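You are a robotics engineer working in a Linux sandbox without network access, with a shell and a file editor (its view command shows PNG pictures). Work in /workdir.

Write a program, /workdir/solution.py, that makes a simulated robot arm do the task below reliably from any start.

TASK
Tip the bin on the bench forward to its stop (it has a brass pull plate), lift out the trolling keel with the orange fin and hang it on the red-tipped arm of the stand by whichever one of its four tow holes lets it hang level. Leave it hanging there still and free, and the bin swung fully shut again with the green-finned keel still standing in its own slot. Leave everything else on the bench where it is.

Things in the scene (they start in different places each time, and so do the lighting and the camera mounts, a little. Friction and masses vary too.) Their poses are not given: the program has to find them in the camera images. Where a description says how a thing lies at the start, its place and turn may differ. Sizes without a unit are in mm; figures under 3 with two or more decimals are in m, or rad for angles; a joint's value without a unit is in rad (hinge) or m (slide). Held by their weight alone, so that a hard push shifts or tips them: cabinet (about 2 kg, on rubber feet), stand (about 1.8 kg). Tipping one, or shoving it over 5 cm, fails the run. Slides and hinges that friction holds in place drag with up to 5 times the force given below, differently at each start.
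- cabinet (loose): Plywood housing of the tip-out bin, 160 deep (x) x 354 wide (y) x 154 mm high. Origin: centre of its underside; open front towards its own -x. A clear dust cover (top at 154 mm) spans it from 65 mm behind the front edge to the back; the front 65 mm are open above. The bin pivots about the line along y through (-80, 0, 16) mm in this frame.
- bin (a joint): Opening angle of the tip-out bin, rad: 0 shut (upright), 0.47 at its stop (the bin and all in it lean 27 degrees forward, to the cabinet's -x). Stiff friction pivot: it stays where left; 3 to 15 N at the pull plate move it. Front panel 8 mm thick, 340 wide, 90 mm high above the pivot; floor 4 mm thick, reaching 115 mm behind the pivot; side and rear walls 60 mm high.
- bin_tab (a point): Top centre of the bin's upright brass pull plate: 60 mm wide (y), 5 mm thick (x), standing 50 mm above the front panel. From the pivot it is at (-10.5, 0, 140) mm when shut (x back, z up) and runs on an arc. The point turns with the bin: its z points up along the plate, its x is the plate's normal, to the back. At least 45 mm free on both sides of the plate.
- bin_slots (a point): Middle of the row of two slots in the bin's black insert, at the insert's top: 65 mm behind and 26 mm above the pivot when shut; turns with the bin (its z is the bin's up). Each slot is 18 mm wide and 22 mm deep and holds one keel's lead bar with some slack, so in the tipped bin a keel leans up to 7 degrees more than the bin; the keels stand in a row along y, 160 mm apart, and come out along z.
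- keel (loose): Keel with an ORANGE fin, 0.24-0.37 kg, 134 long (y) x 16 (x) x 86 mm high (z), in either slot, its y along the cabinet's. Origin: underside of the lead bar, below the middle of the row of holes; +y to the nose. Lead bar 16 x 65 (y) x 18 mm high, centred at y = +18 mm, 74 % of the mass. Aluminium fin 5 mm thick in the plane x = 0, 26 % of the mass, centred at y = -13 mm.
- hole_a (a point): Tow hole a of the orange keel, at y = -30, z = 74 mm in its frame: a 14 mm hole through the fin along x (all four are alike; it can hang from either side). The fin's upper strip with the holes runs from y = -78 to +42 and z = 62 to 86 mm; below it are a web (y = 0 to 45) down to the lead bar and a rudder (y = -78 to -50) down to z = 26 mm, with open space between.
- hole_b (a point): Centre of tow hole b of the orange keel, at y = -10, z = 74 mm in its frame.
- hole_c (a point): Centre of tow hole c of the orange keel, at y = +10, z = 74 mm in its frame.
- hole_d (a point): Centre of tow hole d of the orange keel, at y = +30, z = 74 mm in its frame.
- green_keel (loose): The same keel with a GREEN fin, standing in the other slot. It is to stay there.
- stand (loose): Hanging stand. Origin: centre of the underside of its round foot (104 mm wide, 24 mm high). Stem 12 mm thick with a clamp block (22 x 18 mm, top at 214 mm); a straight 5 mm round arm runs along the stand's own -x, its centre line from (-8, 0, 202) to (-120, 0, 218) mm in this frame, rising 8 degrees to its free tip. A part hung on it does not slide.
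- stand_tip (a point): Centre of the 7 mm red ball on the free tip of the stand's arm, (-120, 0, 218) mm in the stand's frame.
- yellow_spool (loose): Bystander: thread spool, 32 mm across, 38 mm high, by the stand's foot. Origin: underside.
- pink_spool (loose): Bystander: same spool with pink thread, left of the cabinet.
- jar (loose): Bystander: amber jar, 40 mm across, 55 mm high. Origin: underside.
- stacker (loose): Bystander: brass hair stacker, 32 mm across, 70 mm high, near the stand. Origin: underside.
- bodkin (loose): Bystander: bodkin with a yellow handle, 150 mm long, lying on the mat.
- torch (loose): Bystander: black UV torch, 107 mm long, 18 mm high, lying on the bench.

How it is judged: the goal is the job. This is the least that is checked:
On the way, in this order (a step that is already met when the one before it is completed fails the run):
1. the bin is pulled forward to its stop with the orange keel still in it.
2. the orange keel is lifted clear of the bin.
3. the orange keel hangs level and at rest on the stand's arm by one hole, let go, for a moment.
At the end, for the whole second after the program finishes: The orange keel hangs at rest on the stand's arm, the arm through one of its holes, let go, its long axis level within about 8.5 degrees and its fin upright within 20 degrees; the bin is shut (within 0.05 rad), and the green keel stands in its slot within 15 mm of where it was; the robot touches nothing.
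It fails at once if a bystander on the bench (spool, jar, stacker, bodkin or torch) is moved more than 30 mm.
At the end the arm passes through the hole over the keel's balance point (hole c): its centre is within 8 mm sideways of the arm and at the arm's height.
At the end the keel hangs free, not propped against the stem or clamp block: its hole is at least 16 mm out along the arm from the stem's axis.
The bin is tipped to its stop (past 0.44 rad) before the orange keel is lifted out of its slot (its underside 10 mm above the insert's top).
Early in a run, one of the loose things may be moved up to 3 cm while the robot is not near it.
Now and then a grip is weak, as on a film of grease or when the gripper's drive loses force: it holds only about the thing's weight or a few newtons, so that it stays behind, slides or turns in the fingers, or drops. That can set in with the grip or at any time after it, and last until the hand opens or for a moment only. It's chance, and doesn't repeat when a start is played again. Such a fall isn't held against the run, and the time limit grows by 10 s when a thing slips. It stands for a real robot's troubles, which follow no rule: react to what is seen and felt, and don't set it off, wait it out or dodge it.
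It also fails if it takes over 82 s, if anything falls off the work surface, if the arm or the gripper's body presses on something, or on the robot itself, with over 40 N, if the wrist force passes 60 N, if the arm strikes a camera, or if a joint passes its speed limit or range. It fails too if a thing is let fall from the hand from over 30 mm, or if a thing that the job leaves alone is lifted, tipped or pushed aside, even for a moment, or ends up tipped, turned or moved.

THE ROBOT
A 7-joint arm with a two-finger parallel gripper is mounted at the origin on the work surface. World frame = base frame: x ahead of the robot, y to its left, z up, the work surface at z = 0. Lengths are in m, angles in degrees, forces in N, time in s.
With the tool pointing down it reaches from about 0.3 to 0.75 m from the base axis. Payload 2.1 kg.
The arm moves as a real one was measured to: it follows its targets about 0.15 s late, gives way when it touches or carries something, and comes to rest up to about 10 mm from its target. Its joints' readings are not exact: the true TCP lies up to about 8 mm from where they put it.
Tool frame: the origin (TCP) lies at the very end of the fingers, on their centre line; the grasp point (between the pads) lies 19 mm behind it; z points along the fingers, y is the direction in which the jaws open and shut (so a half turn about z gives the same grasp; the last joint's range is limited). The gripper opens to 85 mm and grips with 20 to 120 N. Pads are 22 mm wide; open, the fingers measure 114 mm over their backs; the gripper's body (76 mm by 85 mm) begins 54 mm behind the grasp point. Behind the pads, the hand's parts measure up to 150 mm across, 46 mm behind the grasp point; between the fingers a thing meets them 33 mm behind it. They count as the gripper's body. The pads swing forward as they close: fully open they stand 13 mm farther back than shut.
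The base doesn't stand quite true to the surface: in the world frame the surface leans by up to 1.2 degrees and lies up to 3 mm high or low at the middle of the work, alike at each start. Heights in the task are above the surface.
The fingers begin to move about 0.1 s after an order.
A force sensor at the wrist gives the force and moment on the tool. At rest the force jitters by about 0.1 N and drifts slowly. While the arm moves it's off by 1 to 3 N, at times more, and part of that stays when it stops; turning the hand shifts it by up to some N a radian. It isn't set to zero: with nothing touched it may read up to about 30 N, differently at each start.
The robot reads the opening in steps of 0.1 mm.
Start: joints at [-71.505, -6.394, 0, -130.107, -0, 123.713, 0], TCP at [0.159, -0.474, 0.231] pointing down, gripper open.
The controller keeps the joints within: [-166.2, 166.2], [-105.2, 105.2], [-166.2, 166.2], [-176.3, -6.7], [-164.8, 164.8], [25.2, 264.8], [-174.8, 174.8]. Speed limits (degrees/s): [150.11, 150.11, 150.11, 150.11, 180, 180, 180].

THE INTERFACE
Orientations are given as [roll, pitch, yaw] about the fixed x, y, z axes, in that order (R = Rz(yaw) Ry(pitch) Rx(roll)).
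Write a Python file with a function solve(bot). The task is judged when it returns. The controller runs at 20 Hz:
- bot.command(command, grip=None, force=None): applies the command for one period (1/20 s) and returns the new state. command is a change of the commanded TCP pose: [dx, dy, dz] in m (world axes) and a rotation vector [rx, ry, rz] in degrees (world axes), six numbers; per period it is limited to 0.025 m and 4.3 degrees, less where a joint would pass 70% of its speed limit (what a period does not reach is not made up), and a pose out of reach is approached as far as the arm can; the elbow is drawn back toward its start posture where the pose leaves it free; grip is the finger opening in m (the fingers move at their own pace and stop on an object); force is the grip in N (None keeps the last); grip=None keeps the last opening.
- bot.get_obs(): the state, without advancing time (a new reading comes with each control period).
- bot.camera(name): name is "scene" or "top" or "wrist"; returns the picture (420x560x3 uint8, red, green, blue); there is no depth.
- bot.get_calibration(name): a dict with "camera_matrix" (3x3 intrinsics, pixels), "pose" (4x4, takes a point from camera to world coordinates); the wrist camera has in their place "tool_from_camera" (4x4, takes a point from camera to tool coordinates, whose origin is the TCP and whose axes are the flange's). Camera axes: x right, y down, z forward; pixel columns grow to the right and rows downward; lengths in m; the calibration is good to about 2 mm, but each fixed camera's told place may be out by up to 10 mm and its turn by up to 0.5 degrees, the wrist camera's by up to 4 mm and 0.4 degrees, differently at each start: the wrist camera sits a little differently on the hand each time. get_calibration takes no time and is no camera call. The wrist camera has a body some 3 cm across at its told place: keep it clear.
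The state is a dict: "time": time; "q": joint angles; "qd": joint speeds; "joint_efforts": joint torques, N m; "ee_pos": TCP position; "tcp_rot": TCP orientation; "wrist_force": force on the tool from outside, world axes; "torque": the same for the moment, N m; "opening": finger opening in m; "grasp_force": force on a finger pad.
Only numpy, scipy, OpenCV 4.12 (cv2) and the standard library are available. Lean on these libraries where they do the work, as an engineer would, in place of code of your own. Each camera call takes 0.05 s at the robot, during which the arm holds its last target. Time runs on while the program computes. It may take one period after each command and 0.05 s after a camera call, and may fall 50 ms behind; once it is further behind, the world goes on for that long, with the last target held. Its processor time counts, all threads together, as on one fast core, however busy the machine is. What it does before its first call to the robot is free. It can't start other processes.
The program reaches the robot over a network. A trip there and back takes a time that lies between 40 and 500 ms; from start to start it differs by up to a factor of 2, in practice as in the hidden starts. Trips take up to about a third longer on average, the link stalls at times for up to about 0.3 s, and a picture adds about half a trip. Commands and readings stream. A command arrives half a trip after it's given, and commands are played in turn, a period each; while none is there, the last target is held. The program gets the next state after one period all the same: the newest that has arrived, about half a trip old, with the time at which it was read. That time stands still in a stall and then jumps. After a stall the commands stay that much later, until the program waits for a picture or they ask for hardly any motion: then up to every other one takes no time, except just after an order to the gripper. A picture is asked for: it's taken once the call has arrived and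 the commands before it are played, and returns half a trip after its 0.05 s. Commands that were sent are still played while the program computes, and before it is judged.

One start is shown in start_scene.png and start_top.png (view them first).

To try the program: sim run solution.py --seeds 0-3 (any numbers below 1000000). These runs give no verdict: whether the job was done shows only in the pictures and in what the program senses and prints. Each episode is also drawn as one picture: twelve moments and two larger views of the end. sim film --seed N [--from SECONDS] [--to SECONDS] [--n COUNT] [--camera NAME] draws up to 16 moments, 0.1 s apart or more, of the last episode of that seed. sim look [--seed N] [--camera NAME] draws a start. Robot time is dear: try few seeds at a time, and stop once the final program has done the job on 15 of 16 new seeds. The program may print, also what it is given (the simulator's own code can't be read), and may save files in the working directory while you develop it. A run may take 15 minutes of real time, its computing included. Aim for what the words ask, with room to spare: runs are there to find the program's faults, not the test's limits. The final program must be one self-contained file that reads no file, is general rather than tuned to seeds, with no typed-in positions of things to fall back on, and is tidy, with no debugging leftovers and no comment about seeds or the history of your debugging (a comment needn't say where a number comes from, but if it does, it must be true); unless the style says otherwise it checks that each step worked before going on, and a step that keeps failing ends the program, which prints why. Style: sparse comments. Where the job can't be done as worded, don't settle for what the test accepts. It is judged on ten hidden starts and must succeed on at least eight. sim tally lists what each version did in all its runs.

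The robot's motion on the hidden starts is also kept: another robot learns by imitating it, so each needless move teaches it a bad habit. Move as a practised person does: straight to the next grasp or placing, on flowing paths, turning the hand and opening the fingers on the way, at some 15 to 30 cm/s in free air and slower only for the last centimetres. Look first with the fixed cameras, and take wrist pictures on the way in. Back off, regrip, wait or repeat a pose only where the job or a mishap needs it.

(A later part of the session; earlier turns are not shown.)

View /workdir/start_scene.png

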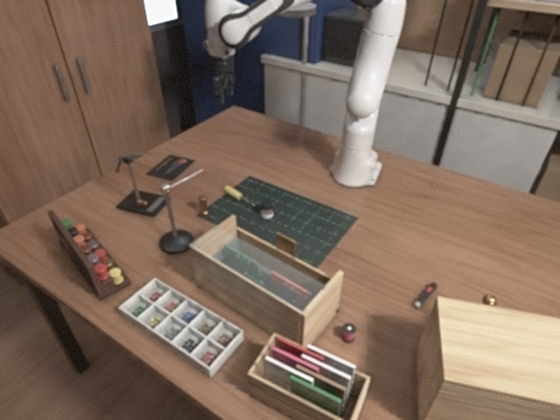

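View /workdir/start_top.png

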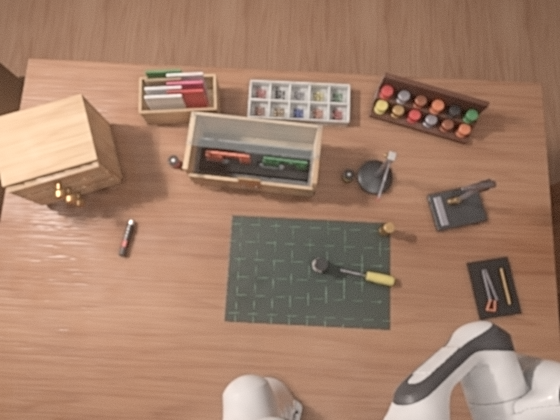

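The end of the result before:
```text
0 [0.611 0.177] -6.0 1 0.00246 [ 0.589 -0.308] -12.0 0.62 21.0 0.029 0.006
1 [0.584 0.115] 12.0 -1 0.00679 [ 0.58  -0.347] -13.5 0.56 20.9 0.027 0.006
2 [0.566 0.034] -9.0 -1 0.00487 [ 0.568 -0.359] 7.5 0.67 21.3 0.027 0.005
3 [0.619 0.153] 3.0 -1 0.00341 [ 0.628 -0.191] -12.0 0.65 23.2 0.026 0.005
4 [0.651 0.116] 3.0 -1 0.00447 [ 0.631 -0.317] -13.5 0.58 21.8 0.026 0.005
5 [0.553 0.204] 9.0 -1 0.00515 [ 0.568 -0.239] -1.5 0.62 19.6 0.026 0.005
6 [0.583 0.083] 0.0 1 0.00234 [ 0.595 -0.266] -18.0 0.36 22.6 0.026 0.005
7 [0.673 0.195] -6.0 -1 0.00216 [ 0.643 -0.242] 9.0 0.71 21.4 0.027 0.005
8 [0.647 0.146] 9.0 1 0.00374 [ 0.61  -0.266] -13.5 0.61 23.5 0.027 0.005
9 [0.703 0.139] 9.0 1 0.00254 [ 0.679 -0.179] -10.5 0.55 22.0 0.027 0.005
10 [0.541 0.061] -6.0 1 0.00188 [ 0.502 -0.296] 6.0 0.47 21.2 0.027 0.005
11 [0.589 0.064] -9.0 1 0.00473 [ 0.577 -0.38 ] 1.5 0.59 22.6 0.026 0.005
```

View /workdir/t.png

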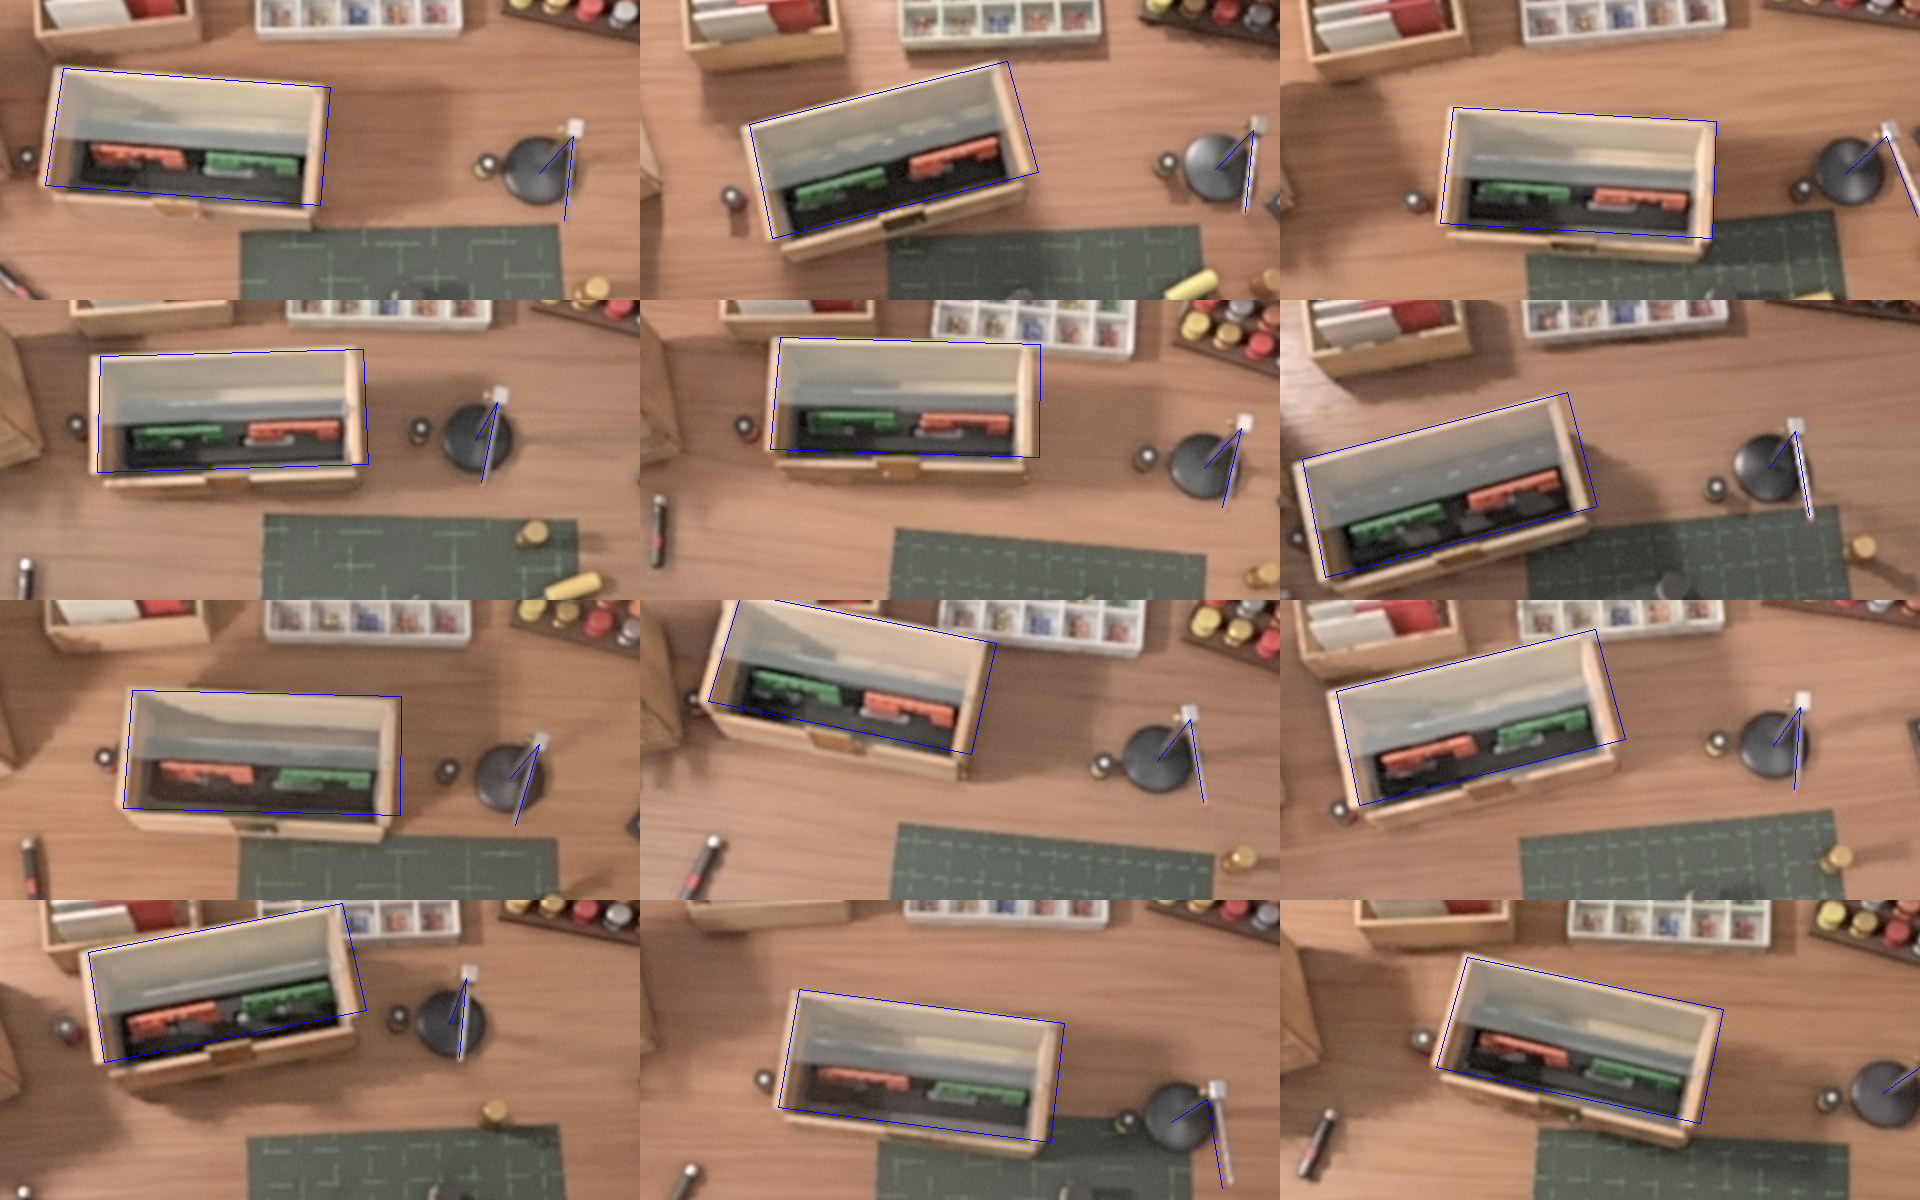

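```bash
cd /workdir; cat > probe1.py <<'E'
import sys; sys.path.insert(0,'/workdir')
E
cat base.py >> probe1.py; cat >> probe1.py <<'E'
import pickle
def tcp(o):
    T=np.eye(4);T[:3,:3]=Rot.from_euler('xyz',o['tcp_rot'],degrees=True).as_matrix();T[:3,3]=o['ee_pos'];return T
HAND=np.array([[0,-1,0,0],[-1,0,0,0],[0,0,-1,0],[0,0,0,1.]])
def solve(bot):
    V={n:View(bot.camera(n),bot.get_calibration(n)['camera_matrix'],bot.get_calibration(n)['pose']) for n in('top','scene')}
    C,side,_=find_cabinet(V['top']);S,_,_=find_stand(V['top'],V['scene'])
    log=[];pics=[];cmd=[tcp(bot.get_obs())]
    def step(T,g=None):
        d=np.r_[T[:3,3]-cmd[0][:3,3],Rot.from_matrix(T[:3,:3]@cmd[0][:3,:3].T).as_rotvec(degrees=True)]
        o=bot.command(d,grip=g);cmd[0]=T;log.append((T,o))
    def go(T,dur,g=None,hold=0):
        A=cmd[0];rv=Rot.from_matrix(T[:3,:3]@A[:3,:3].T).as_rotvec()
        n=int(dur*20)
        for i in range(1,n+1):
            s=i/n;s=s**3*(10-15*s+6*s*s)
            X=np.eye(4);X[:3,:3]=Rot.from_rotvec(rv*s).as_matrix()@A[:3,:3];X[:3,3]=A[:3,3]+s*(T[:3,3]-A[:3,3]);step(X,g)
        for i in range(hold):step(T)
    def pic():
        a=bot.get_obs();im=bot.camera('wrist');pics.append((im,a,bot.get_obs(),len(log)))
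    go(S@pose(ARM_TIP+[-.06,-.02,.07])@HAND,2.2,.04,12);pic()
    go(S@pose(ARM_TIP+[-.03,-.02,.0])@HAND,1,0.005,12);pic()
    for k in range(4):
        go(pose((0,.002,0.002))@cmd[0],.1,None,10)
    go(S@pose(ARM_TIP+[-.06,.05,.07])@HAND,1,.04)
    B=C@pose(PIVOT)
    go(B@pose(TAB+[0,0,.13])@HAND,2,.04);pic();go(cmd[0],.5);pic()
    go(B@pose(TAB+[0,0,.04])@HAND,1,.04,12);pic()
    go(B@pose((0,0,0),(0,-.47,0))@pose((.02,side*.08,.2))@HAND,1.5,.04,12);pic()
    pickle.dump(dict(log=log,pics=pics,C=C,S=S,side=side,cal=bot.get_calibration('wrist')),open('/workdir/data/p.pkl','wb'))
E
for s in 0 1; do sim run probe1.py --seeds $s; mv data/p.pkl data/p$s.pkl; done
cat > t2.py <<'E'
import pickle,cv2,numpy as np
from probe1 import *
np.set_printoptions(precision=1,suppress=True,linewidth=160)
ims=[]
for s in (0,1):
    d=pickle.load(open(f'data/p{s}.pkl','rb'))
    ims+=[p[0][...,::-1] for p in d['pics']]
    for p in d['pics']: print(p[3],p[1]['time'],p[2]['time'])
    for i,(T,o) in enumerate(d['log']):
        if s==0 and i%2==0 or i%10==0:
          X=tcp(o);print(i,round(o['time'],2),T[:3,3]*1e3,(X[:3,3]-T[:3,3])*1e3,Rot.from_matrix(X[:3,:3]@T[:3,:3].T).as_rotvec(degrees=True),o['wrist_force'],round(o['opening']*1e3,1))
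cv2.imwrite('t.png',np.vstack([np.hstack(ims[i:i+3]) for i in range(0,12,3)]))
E
python3 t2.py
```

View /workdir/t.png

```text
seed 0: ran (16.33 s, 0.05 s of it while the program computed)
  peaks (forces smoothed over 0.04 s; joint_speed as a share of its limit): {'wrist_N': 3.17, 'joint_speed': 0.31}
seed 0 drawn, picture: /workdir/pics/film_16_0.png
1 run
seed 1: ran (16.45 s, 0.05 s of it while the program computed)
  peaks (forces smoothed over 0.04 s; joint_speed as a share of its limit): {'wrist_N': 1.02, 'joint_speed': 0.29}
seed 1 drawn, picture: /workdir/pics/film_17_1.png
1 run
56 3.0583 3.175
88 4.775 4.8917
196 10.2917 10.4667
206 10.9667 11.0833
238 12.6833 12.8
280 14.9 15.0167
0 0.31 [ 158.5 -473.8  231.2] [-0. -0. -0.] [ 0. -0.  0.] [  3.8   7.3 -12.3] 85.4
2 0.41 [ 159.2 -473.3  231.4] [-0.7 -0.5 -0.2] [-0.  -0.   0.1] [  3.7   7.3 -12.2] 84.9
4 0.51 [ 161.6 -471.6  231.9] [-3.1 -2.3 -0.7] [-0.  -0.   0.4] [  3.8   7.4 -12.3] 72.1
6 0.61 [ 166.3 -468.1  233. ] [-7.6 -5.7 -1.8] [-0.  0.  1.] [  3.4   7.3 -12.3] 57.9
8 0.71 [ 173.9 -462.5  234.7] [-13.3 -10.6  -3.5] [-0.  0.  2.] [  2.7   7.  -12.1] 42.7
10 0.81 [ 184.4 -454.8  237.1] [-18.3 -16.4  -5.9] [-0.   0.1  3. ] [  2.4   7.  -12.4] 40.0
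12 0.91 [ 197.8 -445.   240.2] [-22.3 -22.7  -8.7] [-0.1  0.1  4.1] [  3.1   6.5 -13.1] 40.0
14 1.01 [ 213.9 -433.2  243.8] [-25.8 -28.4 -11. ] [-0.2  0.2  5. ] [  3.8   7.1 -12.9] 40.0
16 1.11 [ 232.1 -419.8  247.9] [-29.4 -32.3 -12.1] [-0.3  0.4  5.9] [  3.6   7.2 -12.6] 40.0
18 1.21 [ 252.  -405.2  252.5] [-32.2 -34.6 -12.2] [-0.3  0.4  6.6] [  4.3   7.9 -12.8] 40.0
20 1.31 [ 273.  -389.8  257.2] [-33.9 -35.6 -11.9] [-0.4  0.4  7.2] [  2.3   7.4 -12.9] 40.0
22 1.41 [ 294.3 -374.2  262. ] [-34.6 -35.5 -11.6] [-0.5  0.4  7.5] [  3.6   8.  -12.9] 40.0
24 1.51 [ 315.2 -358.8  266.8] [-34.3 -34.4 -11.6] [-0.6  0.3  7.6] [  4.9   7.5 -12.6] 40.0
26 1.61 [ 335.2 -344.2  271.3] [-33.5 -31.9 -12.3] [-0.8  0.3  7.6] [  4.3   8.6 -11.6] 40.0
28 1.71 [ 353.4 -330.8  275.4] [-31.7 -28.9 -12.3] [-1.   0.2  7.3] [  5.    7.7 -12.6] 40.0
30 1.81 [ 369.5 -319.   279.1] [-28.6 -25.8 -11.1] [-1.2  0.1  6.8] [  4.4   7.8 -13.1] 40.0
32 1.91 [ 382.9 -309.2  282.1] [-25.2 -22.   -9. ] [-1.4 -0.   6.1] [  5.3   6.9 -12.1] 40.0
34 2.01 [ 393.4 -301.4  284.5] [-21.6 -17.6  -6.5] [-1.6 -0.1  5.3] [  5.4   6.9 -12.2] 40.0
36 2.11 [ 400.9 -295.9  286.2] [-17.8 -13.1  -3.9] [-1.7 -0.2  4.4] [  4.9   7.6 -11.9] 40.0
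38 2.21 [ 405.7 -292.4  287.3] [-13.4  -9.   -2.2] [-1.8 -0.3  3.5] [  4.    7.3 -12.1] 40.0
40 2.31 [ 408.1 -290.7  287.8] [-8.8 -5.8 -1.5] [-1.6 -0.4  2.6] [  4.8   7.7 -11.6] 40.0
42 2.41 [ 408.7 -290.2  288. ] [-4.7 -3.4 -1.4] [-1.5 -0.5  1.9] [  5.2   7.1 -12.5] 40.0
44 2.51 [ 408.8 -290.1  288. ] [-2.  -1.8 -1.5] [-1.3 -0.5  1.4] [  4.7   6.8 -12.7] 40.0
46 2.61 [ 408.8 -290.1  288. ] [-1.  -1.4 -1.6] [-1.2 -0.5  1.1] [  4.9   6.9 -12.5] 40.0
48 2.71 [ 408.8 -290.1  288. ] [-1.2 -1.7 -1.5] [-1.1 -0.5  1. ] [  4.7   6.9 -12.5] 40.0
50 2.81 [ 408.8 -290.1  288. ] [-1.4 -1.8 -1.4] [-1.  -0.6  0.9] [  4.7   6.8 -12.4] 40.0
52 2.91 [ 408.8 -290.1  288. ] [-1.2 -1.4 -1.2] [-0.9 -0.6  0.9] [  4.8   6.7 -12.4] 40.0
54 3.01 [ 408.8 -290.1  288. ] [-1.  -1.  -1.2] [-0.9 -0.7  0.8] [  4.6   6.7 -12.3] 40.0
56 3.23 [ 408.8 -290.1  287.9] [-0.6 -0.4 -1.1] [-0.7 -0.8  0.8] [  4.8   6.7 -12.3] 40.0
58 3.33 [ 409.6 -290.3  286.1] [-1.3 -0.2  0.6] [-0.6 -0.8  0.8] [  4.9   6.7 -12.4] 39.5
60 3.42 [ 411.8 -290.8  280.8] [-3.4  0.5  5.8] [-0.6 -0.8  0.8] [  4.6   6.8 -12.2] 26.7
62 3.52 [ 415.7 -291.6  271.5] [-6.9  2.  13.6] [-0.4 -0.7  0.8] [  4.8   6.9 -12.1] 10.5
64 3.62 [ 420.7 -292.7  259.5] [-11.4   4.6  21.2] [ 0.  -0.4  0.7] [  4.2   6.6 -12.3] 5.1
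66 3.73 [ 426.2 -293.8  246.5] [-15.4   7.7  25.8] [0.7 0.1 0.7] [  3.8   7.  -11.5] 5.1
68 3.83 [ 431.2 -294.9  234.5] [-15.7   8.6  26.1] [1.  0.2 0.7] [  5.4   6.8 -11.6] 5.1
70 3.92 [ 435.1 -295.7  225.2] [-13.7   8.2  21.3] [1.2 0.4 0.7] [  4.6   7.1 -12.5] 5.1
72 4.03 [ 437.3 -296.2  219.9] [-10.6   7.5  13. ] [1.4 0.5 0.7] [  4.6   7.4 -12.6] 5.1
74 4.12 [ 438.1 -296.4  218.1] [-7.4  6.8  4.2] [1.5 0.5 0.6] [  5.1   6.1 -13.1] 5.1
76 4.22 [ 438.1 -296.4  218. ] [-5.1  6.2 -1.4] [1.5 0.5 0.6] [  5.1   6.5 -12.8] 5.1
78 4.33 [ 438.1 -296.4  218. ] [-4.4  5.9 -2.4] [1.4 0.5 0.6] [  4.4   7.1 -12.4] 5.1
80 4.42 [ 438.1 -296.4  218. ] [-3.7  5.4 -1.5] [1.3 0.4 0.6] [  4.5   7.  -12.2] 5.1
82 4.53 [ 438.1 -296.4  218. ] [-3.4  5.1 -1.1] [1.3 0.3 0.6] [  4.8   7.  -12.2] 5.1
84 4.62 [ 438.1 -296.4  218. ] [-3.4  5.1 -1. ] [1.3 0.3 0.6] [  4.7   6.8 -12.2] 5.1
86 4.72 [ 438.1 -296.4  218. ] [-3.4  5.1 -1. ] [1.3 0.3 0.6] [  4.8   6.9 -12.3] 5.1
88 4.94 [ 438.1 -295.4  219. ] [-3.4  4.1 -2. ] [1.3 0.3 0.6] [  4.8   6.9 -12.2] 5.1
90 5.04 [ 438.1 -294.4  220. ] [-3.3  3.2 -3. ] [1.3 0.3 0.6] [  4.6   6.7 -12.3] 5.1
92 5.14 [ 438.1 -294.4  220. ] [-2.8  3.6 -2.8] [1.3 0.3 0.6] [  4.3   6.7 -12.8] 5.1
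94 5.24 [ 438.1 -294.4  220. ] [-1.9  4.3 -2.4] [1.3 0.3 0.6] [  4.8   6.8 -12.1] 5.1
96 5.34 [ 438.1 -294.4  220. ] [-1.7  4.5 -2.3] [1.3 0.3 0.6] [  4.8   6.9 -12.3] 5.1
98 5.44 [ 438.1 -294.4  220. ] [-1.9  4.3 -2.4] [1.3 0.3 0.6] [  4.6   6.9 -12.2] 5.1
100 5.53 [ 438.1 -293.4  221. ] [-2.   3.1 -3.4] [1.3 0.3 0.6] [  4.7   6.7 -12.3] 5.1
102 5.64 [ 438.1 -292.4  222. ] [-1.9  2.1 -4.3] [1.3 0.3 0.6] [  4.6   6.7 -12.4] 5.1
104 5.74 [ 438.1 -292.4  222. ] [-1.2  2.6 -4. ] [1.3 0.2 0.6] [  4.9   6.6 -12.1] 5.1
106 5.84 [ 438.1 -292.4  222. ] [-0.3  3.4 -3.6] [1.2 0.2 0.6] [  5.    6.9 -12.3] 5.1
108 5.94 [ 438.1 -292.4  222. ] [-0.1  3.6 -3.6] [1.2 0.2 0.6] [  4.9   7.  -12.4] 5.1
110 6.04 [ 438.1 -292.4  222. ] [-0.3  3.3 -3.6] [1.2 0.2 0.6] [  4.8   6.9 -12.3] 5.1
112 6.14 [ 438.1 -291.4  223. ] [-0.4  2.1 -4.6] [1.2 0.2 0.6] [  4.7   6.9 -12.3] 5.1
114 6.23 [ 438.1 -290.4  224. ] [-0.4  1.1 -5.5] [1.2 0.2 0.6] [  4.6   6.8 -12.3] 5.1
116 6.34 [ 438.1 -290.4  224. ] [ 0.3  1.7 -5.2] [1.2 0.1 0.6] [  4.6   6.8 -12.3] 5.1
118 6.44 [ 438.1 -290.4  224. ] [ 1.2  2.5 -4.7] [1.2 0.1 0.6] [  4.7   7.  -12.4] 5.1
120 6.54 [ 438.1 -290.4  224. ] [ 1.4  2.6 -4.4] [1.2 0.1 0.6] [  4.7   6.9 -12.2] 5.1
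122 6.64 [ 438.1 -290.4  224. ] [ 1.2  2.4 -4.4] [1.2 0.1 0.6] [  4.8   6.8 -12.2] 5.1
124 6.74 [ 438.1 -289.4  225. ] [ 1.1  1.2 -5.4] [1.2 0.  0.6] [  4.7   6.9 -12.3] 5.1
126 6.84 [ 438.1 -288.4  226. ] [ 1.1  0.2 -6.4] [1.2 0.  0.6] [  4.7   6.8 -12.3] 5.1
128 6.94 [ 438.1 -288.4  226. ] [ 1.7  0.8 -5.8] [1.1 0.  0.6] [  4.7   6.9 -12.2] 5.1
130 7.04 [ 438.1 -288.4  226. ] [ 2.4  1.6 -4.8] [ 1.1 -0.1  0.6] [  4.8   6.9 -12.2] 5.1
132 7.14 [ 438.1 -288.4  226. ] [ 2.7  1.8 -4.1] [ 1.  -0.1  0.6] [  4.7   7.1 -12. ] 5.1
134 7.24 [ 438.1 -288.4  226. ] [ 2.5  1.5 -4.1] [ 1.  -0.2  0.6] [  4.8   7.  -12.5] 5.1
136 7.34 [ 438.1 -288.3  226.1] [ 2.4  1.2 -4.1] [ 1.  -0.2  0.6] [  4.8   6.8 -12.3] 5.1
138 7.44 [ 437.7 -286.6  227.6] [ 2.8 -0.5 -5.7] [ 1.  -0.2  0.6] [  4.7   7.  -12.5] 5.6
140 7.54 [ 436.6 -281.5  232.4] [  4.1  -5.4 -10.4] [ 1.  -0.2  0.6] [  4.8   7.  -12.5] 19.6
142 7.64 [ 434.6 -272.7  240.6] [  6.8 -13.2 -17.5] [ 1.  -0.2  0.6] [  1.5   6.6 -12.2] 34.4
144 7.74 [ 432.1 -261.2  251.2] [ 10.1 -21.6 -23.9] [ 0.8 -0.3  0.7] [  4.5   6.4 -12.9] 40.0
146 7.84 [ 429.3 -248.8  262.8] [ 13.8 -26.6 -27. ] [ 0.7 -0.4  0.8] [  5.4   6.5 -12.7] 40.0
148 7.94 [ 426.8 -237.4  273.4] [ 15.  -26.9 -25.7] [ 0.6 -0.3  0.9] [  4.7   6.9 -11.9] 40.0
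150 8.04 [ 424.9 -228.6  281.6] [ 13.9 -23.  -20.5] [ 0.4 -0.2  1. ] [  4.7   7.  -12.5] 40.0
152 8.14 [ 423.7 -223.4  286.4] [ 11.3 -16.3 -12.9] [ 0.2 -0.2  1. ] [  4.1   6.9 -11.9] 40.0
154 8.24 [ 423.3 -221.7  287.9] [ 8.  -9.2 -5.4] [-0.  -0.2  1. ] [  4.8   7.6 -11.4] 40.0
156 8.34 [ 423.3 -221.6  288. ] [ 5.3 -4.5 -0.9] [-0.2 -0.2  1. ] [  4.4   7.1 -11.2] 40.0
158 8.44 [ 423.7 -220.1  288. ] [ 3.5 -4.7 -0.4] [-0.2 -0.2  0.9] [  4.3   6.9 -12. ] 40.0
160 8.54 [ 424.9 -215.1  288. ] [ 1.4 -9.2 -1.6] [-0.1 -0.1  0.8] [  4.8   6.8 -12.5] 40.0
162 8.64 [ 427.3 -205.1  287.9] [ -0.9 -18.   -2.3] [-0.1 -0.   0.6] [  4.4   5.8 -12.4] 40.0
164 8.74 [ 431.  -189.4  287.8] [ -2.7 -29.2  -2.6] [-0.1  0.   0.5] [  4.9   6.  -12. ] 40.0
166 8.84 [ 436.2 -167.9  287.7] [ -4.  -41.   -3.3] [-0.1  0.1  0.5] [  4.1   5.8 -12.8] 40.0
168 8.94 [ 442.6 -140.9  287.6] [ -5.  -51.6  -3.9] [-0.2  0.3  0.5] [  3.6   5.2 -12.6] 40.0
170 9.04 [ 450.2 -109.3  287.4] [ -6.  -59.7  -3.9] [-0.3  0.4  0.5] [  4.2   5.4 -11.5] 40.0
172 9.14 [458.6 -74.  287.3] [ -7.3 -65.4  -3.4] [-0.3  0.3  0.5] [  5.3   5.9 -11.6] 40.0
174 9.24 [467.5 -36.6 287.1] [ -8.8 -68.7  -2.8] [-0.4  0.2  0.6] [  4.9   6.6 -12.9] 40.0
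176 9.34 [476.7   1.6 286.9] [-11.1 -69.6  -2.6] [-0.4  0.2  0.6] [  5.5   6.9 -12. ] 40.0
178 9.44 [485.6  39.1 286.7] [-15.5 -68.4  -3. ] [-0.5  0.2  0.6] [  4.8   7.5 -11.4] 40.0
180 9.54 [494.   74.3 286.6] [-19.9 -65.5  -1.1] [-0.8 -0.   0.7] [  4.9   7.2 -13.7] 40.0
182 9.64 [501.6 106.  286.4] [-23.3 -66.1   0.9] [-1.  -0.4  0.6] [  5.8   8.8 -11.5] 40.0
184 9.74 [508.  133.  286.3] [-25.7 -74.3   1.5] [-0.9 -0.5  0.3] [  4.2   5.4 -12.3] 40.0
186 9.84 [513.2 154.5 286.2] [-24.2 -69.6   1.7] [-0.4 -0.5  0.2] [  4.5   6.2 -11.6] 40.0
188 9.94 [516.9 170.2 286.1] [-21.5 -51.7   1.2] [ 0.2 -0.5  0.3] [  4.2   8.6 -13. ] 40.0
190 10.04 [519.3 180.2 286. ] [-18.2 -33.    0.4] [ 0.6 -0.4  0.5] [  4.7   9.3 -12.7] 40.0
192 10.14 [520.5 185.2 286. ] [-13.5 -19.1  -0.4] [ 0.8 -0.4  0.6] [  4.9   8.7 -13.1] 40.0
194 10.24 [520.9 186.7 286. ] [-8.5 -8.9 -1.2] [ 0.9 -0.5  0.7] [  3.9   8.2 -12. ] 40.0
196 10.52 [520.9 186.7 286. ] [-1.3  1.8 -2.2] [ 1.  -0.5  0.7] [  4.7   7.2 -12.3] 40.0
198 10.62 [520.9 186.7 286. ] [-1.   1.1 -1.9] [ 1.  -0.5  0.6] [  4.7   6.8 -12.2] 40.0
200 10.72 [520.9 186.7 286. ] [-0.9  0.8 -1.8] [ 1.1 -0.5  0.6] [  4.6   6.9 -12.1] 40.0
202 10.82 [520.9 186.7 286. ] [-0.9  0.9 -1.7] [ 1.1 -0.5  0.6] [  4.5   6.9 -12.2] 40.0
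204 10.92 [520.9 186.7 286. ] [-1.1  1.1 -1.7] [ 1.1 -0.5  0.6] [  4.6   7.  -12.2] 40.0
206 11.13 [520.9 186.7 285.9] [-1.1  1.1 -1.5] [ 1.1 -0.5  0.6] [  4.6   6.9 -12.3] 40.0
208 11.23 [520.9 186.7 283.6] [-1.1  1.2  0.8] [ 1.1 -0.5  0.6] [  4.6   7.2 -12.3] 40.0
210 11.33 [520.9 186.7 276.7] [-1.1  1.2  7.7] [ 1.1 -0.5  0.6] [  4.4   7.  -12.1] 40.0
212 11.43 [520.9 186.7 264.8] [-1.3  1.1 18.2] [ 1.1 -0.4  0.6] [  4.6   6.8 -12.1] 40.0
214 11.53 [520.9 186.7 249.4] [-3.   0.5 27.8] [0.9 0.3 0.6] [  4.6   6.7 -11.5] 40.0
216 11.63 [520.9 186.7 232.6] [-6.3 -0.7 32.8] [0.6 1.2 0.6] [  4.4   6.5 -10.5] 40.0
218 11.73 [520.9 186.7 217.2] [-7.2 -1.1 31.8] [0.5 1.7 0.6] [  5.5   6.2 -11.6] 40.0
220 11.83 [520.9 186.7 205.3] [-7.4 -1.1 25.2] [0.5 2.  0.6] [  4.    6.5 -12.6] 40.0
222 11.93 [520.9 186.7 198.4] [-7.2 -0.9 15.5] [0.5 2.1 0.6] [  5.6   6.3 -12.9] 40.0
224 12.03 [520.9 186.7 196.1] [-6.9 -0.7  5.8] [0.5 2.1 0.5] [  4.4   6.5 -13.6] 40.0
226 12.13 [520.9 186.7 196. ] [-6.4 -0.4 -0.2] [0.5 2.  0.5] [  4.7   7.  -13.3] 40.0
228 12.23 [520.9 186.7 196. ] [-5.8 -0.3 -1.2] [0.5 1.8 0.5] [  4.7   7.2 -12. ] 40.0
230 12.33 [520.9 186.7 196. ] [-5.3 -0.1 -1.2] [0.5 1.7 0.5] [  4.6   7.3 -12.2] 40.0
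232 12.43 [520.9 186.7 196. ] [-5.2 -0.1 -1.3] [0.5 1.7 0.6] [  4.4   7.2 -12.2] 40.0
234 12.53 [520.9 186.7 196. ] [-5.1 -0.2 -1.3] [0.4 1.7 0.5] [  4.5   7.3 -12.1] 40.0
236 12.63 [520.9 186.7 196. ] [-5.  -0.4 -1.4] [0.4 1.7 0.5] [  4.5   7.2 -12.1] 40.0
238 12.85 [520.9 186.8 196. ] [-4.9 -0.5 -1.5] [0.3 1.7 0.5] [  4.5   7.1 -12.2] 40.0
240 12.95 [520.4 187.5 196.1] [-4.4 -1.2 -1.6] [0.3 1.9 0.5] [  4.5   7.1 -12.2] 40.0
242 13.05 [519.  189.8 196.3] [-2.9 -3.4 -1.8] [0.4 2.6 0.6] [  4.6   6.9 -12.2] 40.0
244 13.15 [516.2 194.2 196.6] [ 0.3 -6.6 -2. ] [0.6 3.8 0.6] [  5.    6.4 -12.2] 40.0
246 13.25 [512.2 200.8 197.2] [ 4.6 -9.3 -3.3] [0.8 5.4 0.6] [  5.1   6.6 -12.2] 40.0
248 13.35 [506.9 209.2 197.9] [  8.8 -11.7  -5.7] [1.  7.  0.6] [  5.8   6.5 -12.2] 40.0
250 13.45 [500.7 219.1 198.8] [ 11.9 -13.7  -7.6] [0.9 8.3 0.7] [  5.2   7.4 -11.5] 40.0
252 13.55 [494.1 229.8 199.7] [ 13.6 -15.2  -8.3] [0.8 9.3 0.7] [  4.9   7.3 -12.3] 40.0
254 13.65 [487.5 240.4 200.6] [ 13.7 -15.7  -8.2] [0.5 9.6 0.7] [  4.5   6.8 -12.4] 40.0
256 13.75 [481.4 250.3 201.4] [ 12.3 -15.   -8. ] [0.2 9.4 0.6] [  4.5   7.4 -11.7] 40.0
258 13.85 [476.1 258.8 202.2] [ 10.  -13.5  -8. ] [-0.1  8.6  0.6] [  3.9   7.2 -11.7] 40.0
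260 13.95 [472.  265.3 202.7] [  7.2 -11.3  -8. ] [-0.5  7.4  0.5] [  3.3   7.  -11.6] 40.0
262 14.05 [469.2 269.7 203.1] [ 4.4 -8.5 -7.8] [-0.7  6.   0.5] [  3.8   7.7 -12. ] 40.0
264 14.15 [467.8 272.1 203.3] [ 1.9 -5.6 -7.5] [-0.9  4.4  0.4] [  4.    8.1 -12.1] 40.0
266 14.25 [467.4 272.8 203.4] [ 0.3 -3.2 -7. ] [-1.   3.1  0.3] [  4.3   7.1 -12.2] 40.0
268 14.35 [467.3 272.8 203.4] [-0.3 -2.2 -6.5] [-1.1  2.2  0.1] [  4.4   7.1 -12.1] 40.0
270 14.45 [467.3 272.8 203.4] [ 0.1 -2.1 -6.1] [-1.1  1.8  0. ] [  4.5   7.  -12. ] 40.0
272 14.55 [467.3 272.8 203.4] [ 0.3 -2.1 -5.9] [-1.1  1.7 -0. ] [  4.7   6.9 -11.9] 40.0
274 14.65 [467.3 272.8 203.4] [ 0.3 -2.1 -5.9] [-1.1  1.6 -0.1] [  4.7   6.8 -12. ] 40.0
276 14.75 [467.3 272.8 203.4] [ 0.3 -1.9 -5.8] [-1.1  1.6 -0.1] [  4.6   6.8 -11.9] 40.0
278 14.85 [467.3 272.8 203.4] [ 0.3 -1.8 -5.7] [-1.1  1.6 -0. ] [  4.6   6.8 -12. ] 40.0
56 3.0833 3.2167
88 4.8167 4.9583
196 10.3583 10.5
206 11.0 11.1417
238 12.7417 12.8833
280 14.9833 15.125
0 0.33 [ 158.6 -473.8  231.2] [-0.  0. -0.] [ 0. -0.  0.] [ 1.2 -6.9 -3.2] 85.4
10 0.83 [ 183.6 -458.4  237.1] [-19.2 -13.5  -5.9] [-0.   0.1  3.2] [ 0.  -7.1 -3.1] 40.0
20 1.33 [ 269.1 -405.5  257.2] [-36.6 -32.2 -12.8] [-0.5  0.4  7.8] [ 1.5 -7.2 -2.6] 40.0
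30 1.83 [ 362.3 -347.9  279.1] [-31.5 -23.2 -11.1] [-1.3  0.1  7.4] [ 1.2 -6.5 -1.8] 40.0
40 2.33 [ 399.6 -324.9  287.8] [-9.4 -5.2 -1.9] [-1.6 -0.4  2.8] [ 0.7 -6.9 -2.8] 40.0
50 2.83 [ 400.3 -324.4  288. ] [-1.6 -1.6 -1.3] [-1.1 -0.5  0.9] [ 0.3 -7.1 -3.3] 40.0
60 3.47 [ 403.3 -325.2  280.8] [-3.9  0.2  5.9] [-0.8 -0.7  0.8] [ 0.3 -7.1 -3. ] 27.9
70 3.97 [ 426.5 -330.7  225.2] [-14.4   9.2  23.3] [1.2 0.3 0.7] [-0.  -6.9 -4.6] 5.1
80 4.47 [ 429.5 -331.4  218. ] [-3.5  5.9 -1.5] [1.4 0.3 0.6] [ 0.5 -7.1 -3.2] 5.1
90 5.11 [ 429.5 -329.4  220. ] [-3.1  3.4 -2.8] [1.3 0.2 0.6] [ 0.4 -7.2 -3.2] 5.1
100 5.61 [ 429.5 -328.4  221. ] [-1.8  3.2 -3.3] [1.2 0.2 0.6] [ 0.3 -7.1 -3.2] 5.1
110 6.11 [ 429.5 -327.4  222. ] [-0.2  3.1 -3.5] [1.1 0.1 0.6] [ 0.2 -7.  -3.2] 5.1
120 6.61 [ 429.5 -325.4  224. ] [ 1.3  2.2 -4.5] [1.1 0.  0.7] [ 0.5 -7.  -3.3] 5.1
130 7.11 [ 429.5 -323.4  226. ] [ 2.3  0.9 -4.8] [ 0.9 -0.1  0.7] [ 0.4 -6.7 -3. ] 5.1
140 7.61 [ 428.1 -316.5  232.4] [  3.8  -6.2 -10.4] [ 0.9 -0.1  0.7] [ 0.2 -7.3 -3.3] 17.0
150 8.11 [ 418.  -263.3  281.6] [ 13.5 -26.3 -22.6] [ 0.3 -0.2  1. ] [ 0.5 -6.9 -2.9] 40.0
160 8.61 [ 417.9 -250.7  288. ] [ 1.6 -8.7 -1.4] [-0.2 -0.1  0.5] [ 0.6 -7.1 -3.5] 40.0
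170 9.11 [ 438.3 -159.4  287.4] [ -4.7 -56.9  -4. ] [-0.3  0.4 -2.8] [ 0.3 -8.4 -3.2] 40.0
180 9.61 [473.7  -1.1 286.6] [ -9.4 -62.6  -2.3] [-0.5  0.3 -3.9] [ 0.4 -6.6 -3. ] 40.0
190 10.11 [494.1  90.2 286. ] [-12.8 -23.6   1. ] [-0.7 -0.3 -1.1] [ 1.3 -6.2 -2.6] 40.0
200 10.75 [495.3  95.9 286. ] [-3.7 -0.6 -1.1] [0.5 0.  0.5] [ 1.1 -6.9 -3.3] 40.0
210 11.39 [495.3  95.9 276.7] [-3.9  0.5  8.4] [0.7 0.1 0.6] [ 1.2 -7.  -3.2] 40.0
220 11.89 [495.3  95.9 205.3] [-7.2 -0.1 28.3] [0.6 1.8 0.5] [ 0.6 -6.2 -2.4] 40.0
230 12.39 [495.3  95.9 196. ] [-5.   0.6 -0.9] [0.7 1.6 0.5] [ 1.2 -7.1 -2.9] 40.0
240 13.03 [495.   95.1 196.1] [-4.5  1.5 -0.8] [0.6 1.8 0.5] [ 1.  -6.9 -2.9] 40.0
250 13.53 [478.7  61.5 198.8] [12.7 20.6 -8.3] [-1.1  8.6 -0.7] [ 1.4 -6.2 -3.6] 40.0
260 14.03 [454.9  12.6 202.7] [10.3 10.6 -9.4] [-2.1  8.3 -0.7] [ 0.6 -7.7 -3.1] 40.0
270 14.53 [451.1   4.7 203.4] [-1.5 -3.5 -6.5] [-0.7  2.2 -0.4] [ 0.2 -6.9 -3.3] 40.0
```

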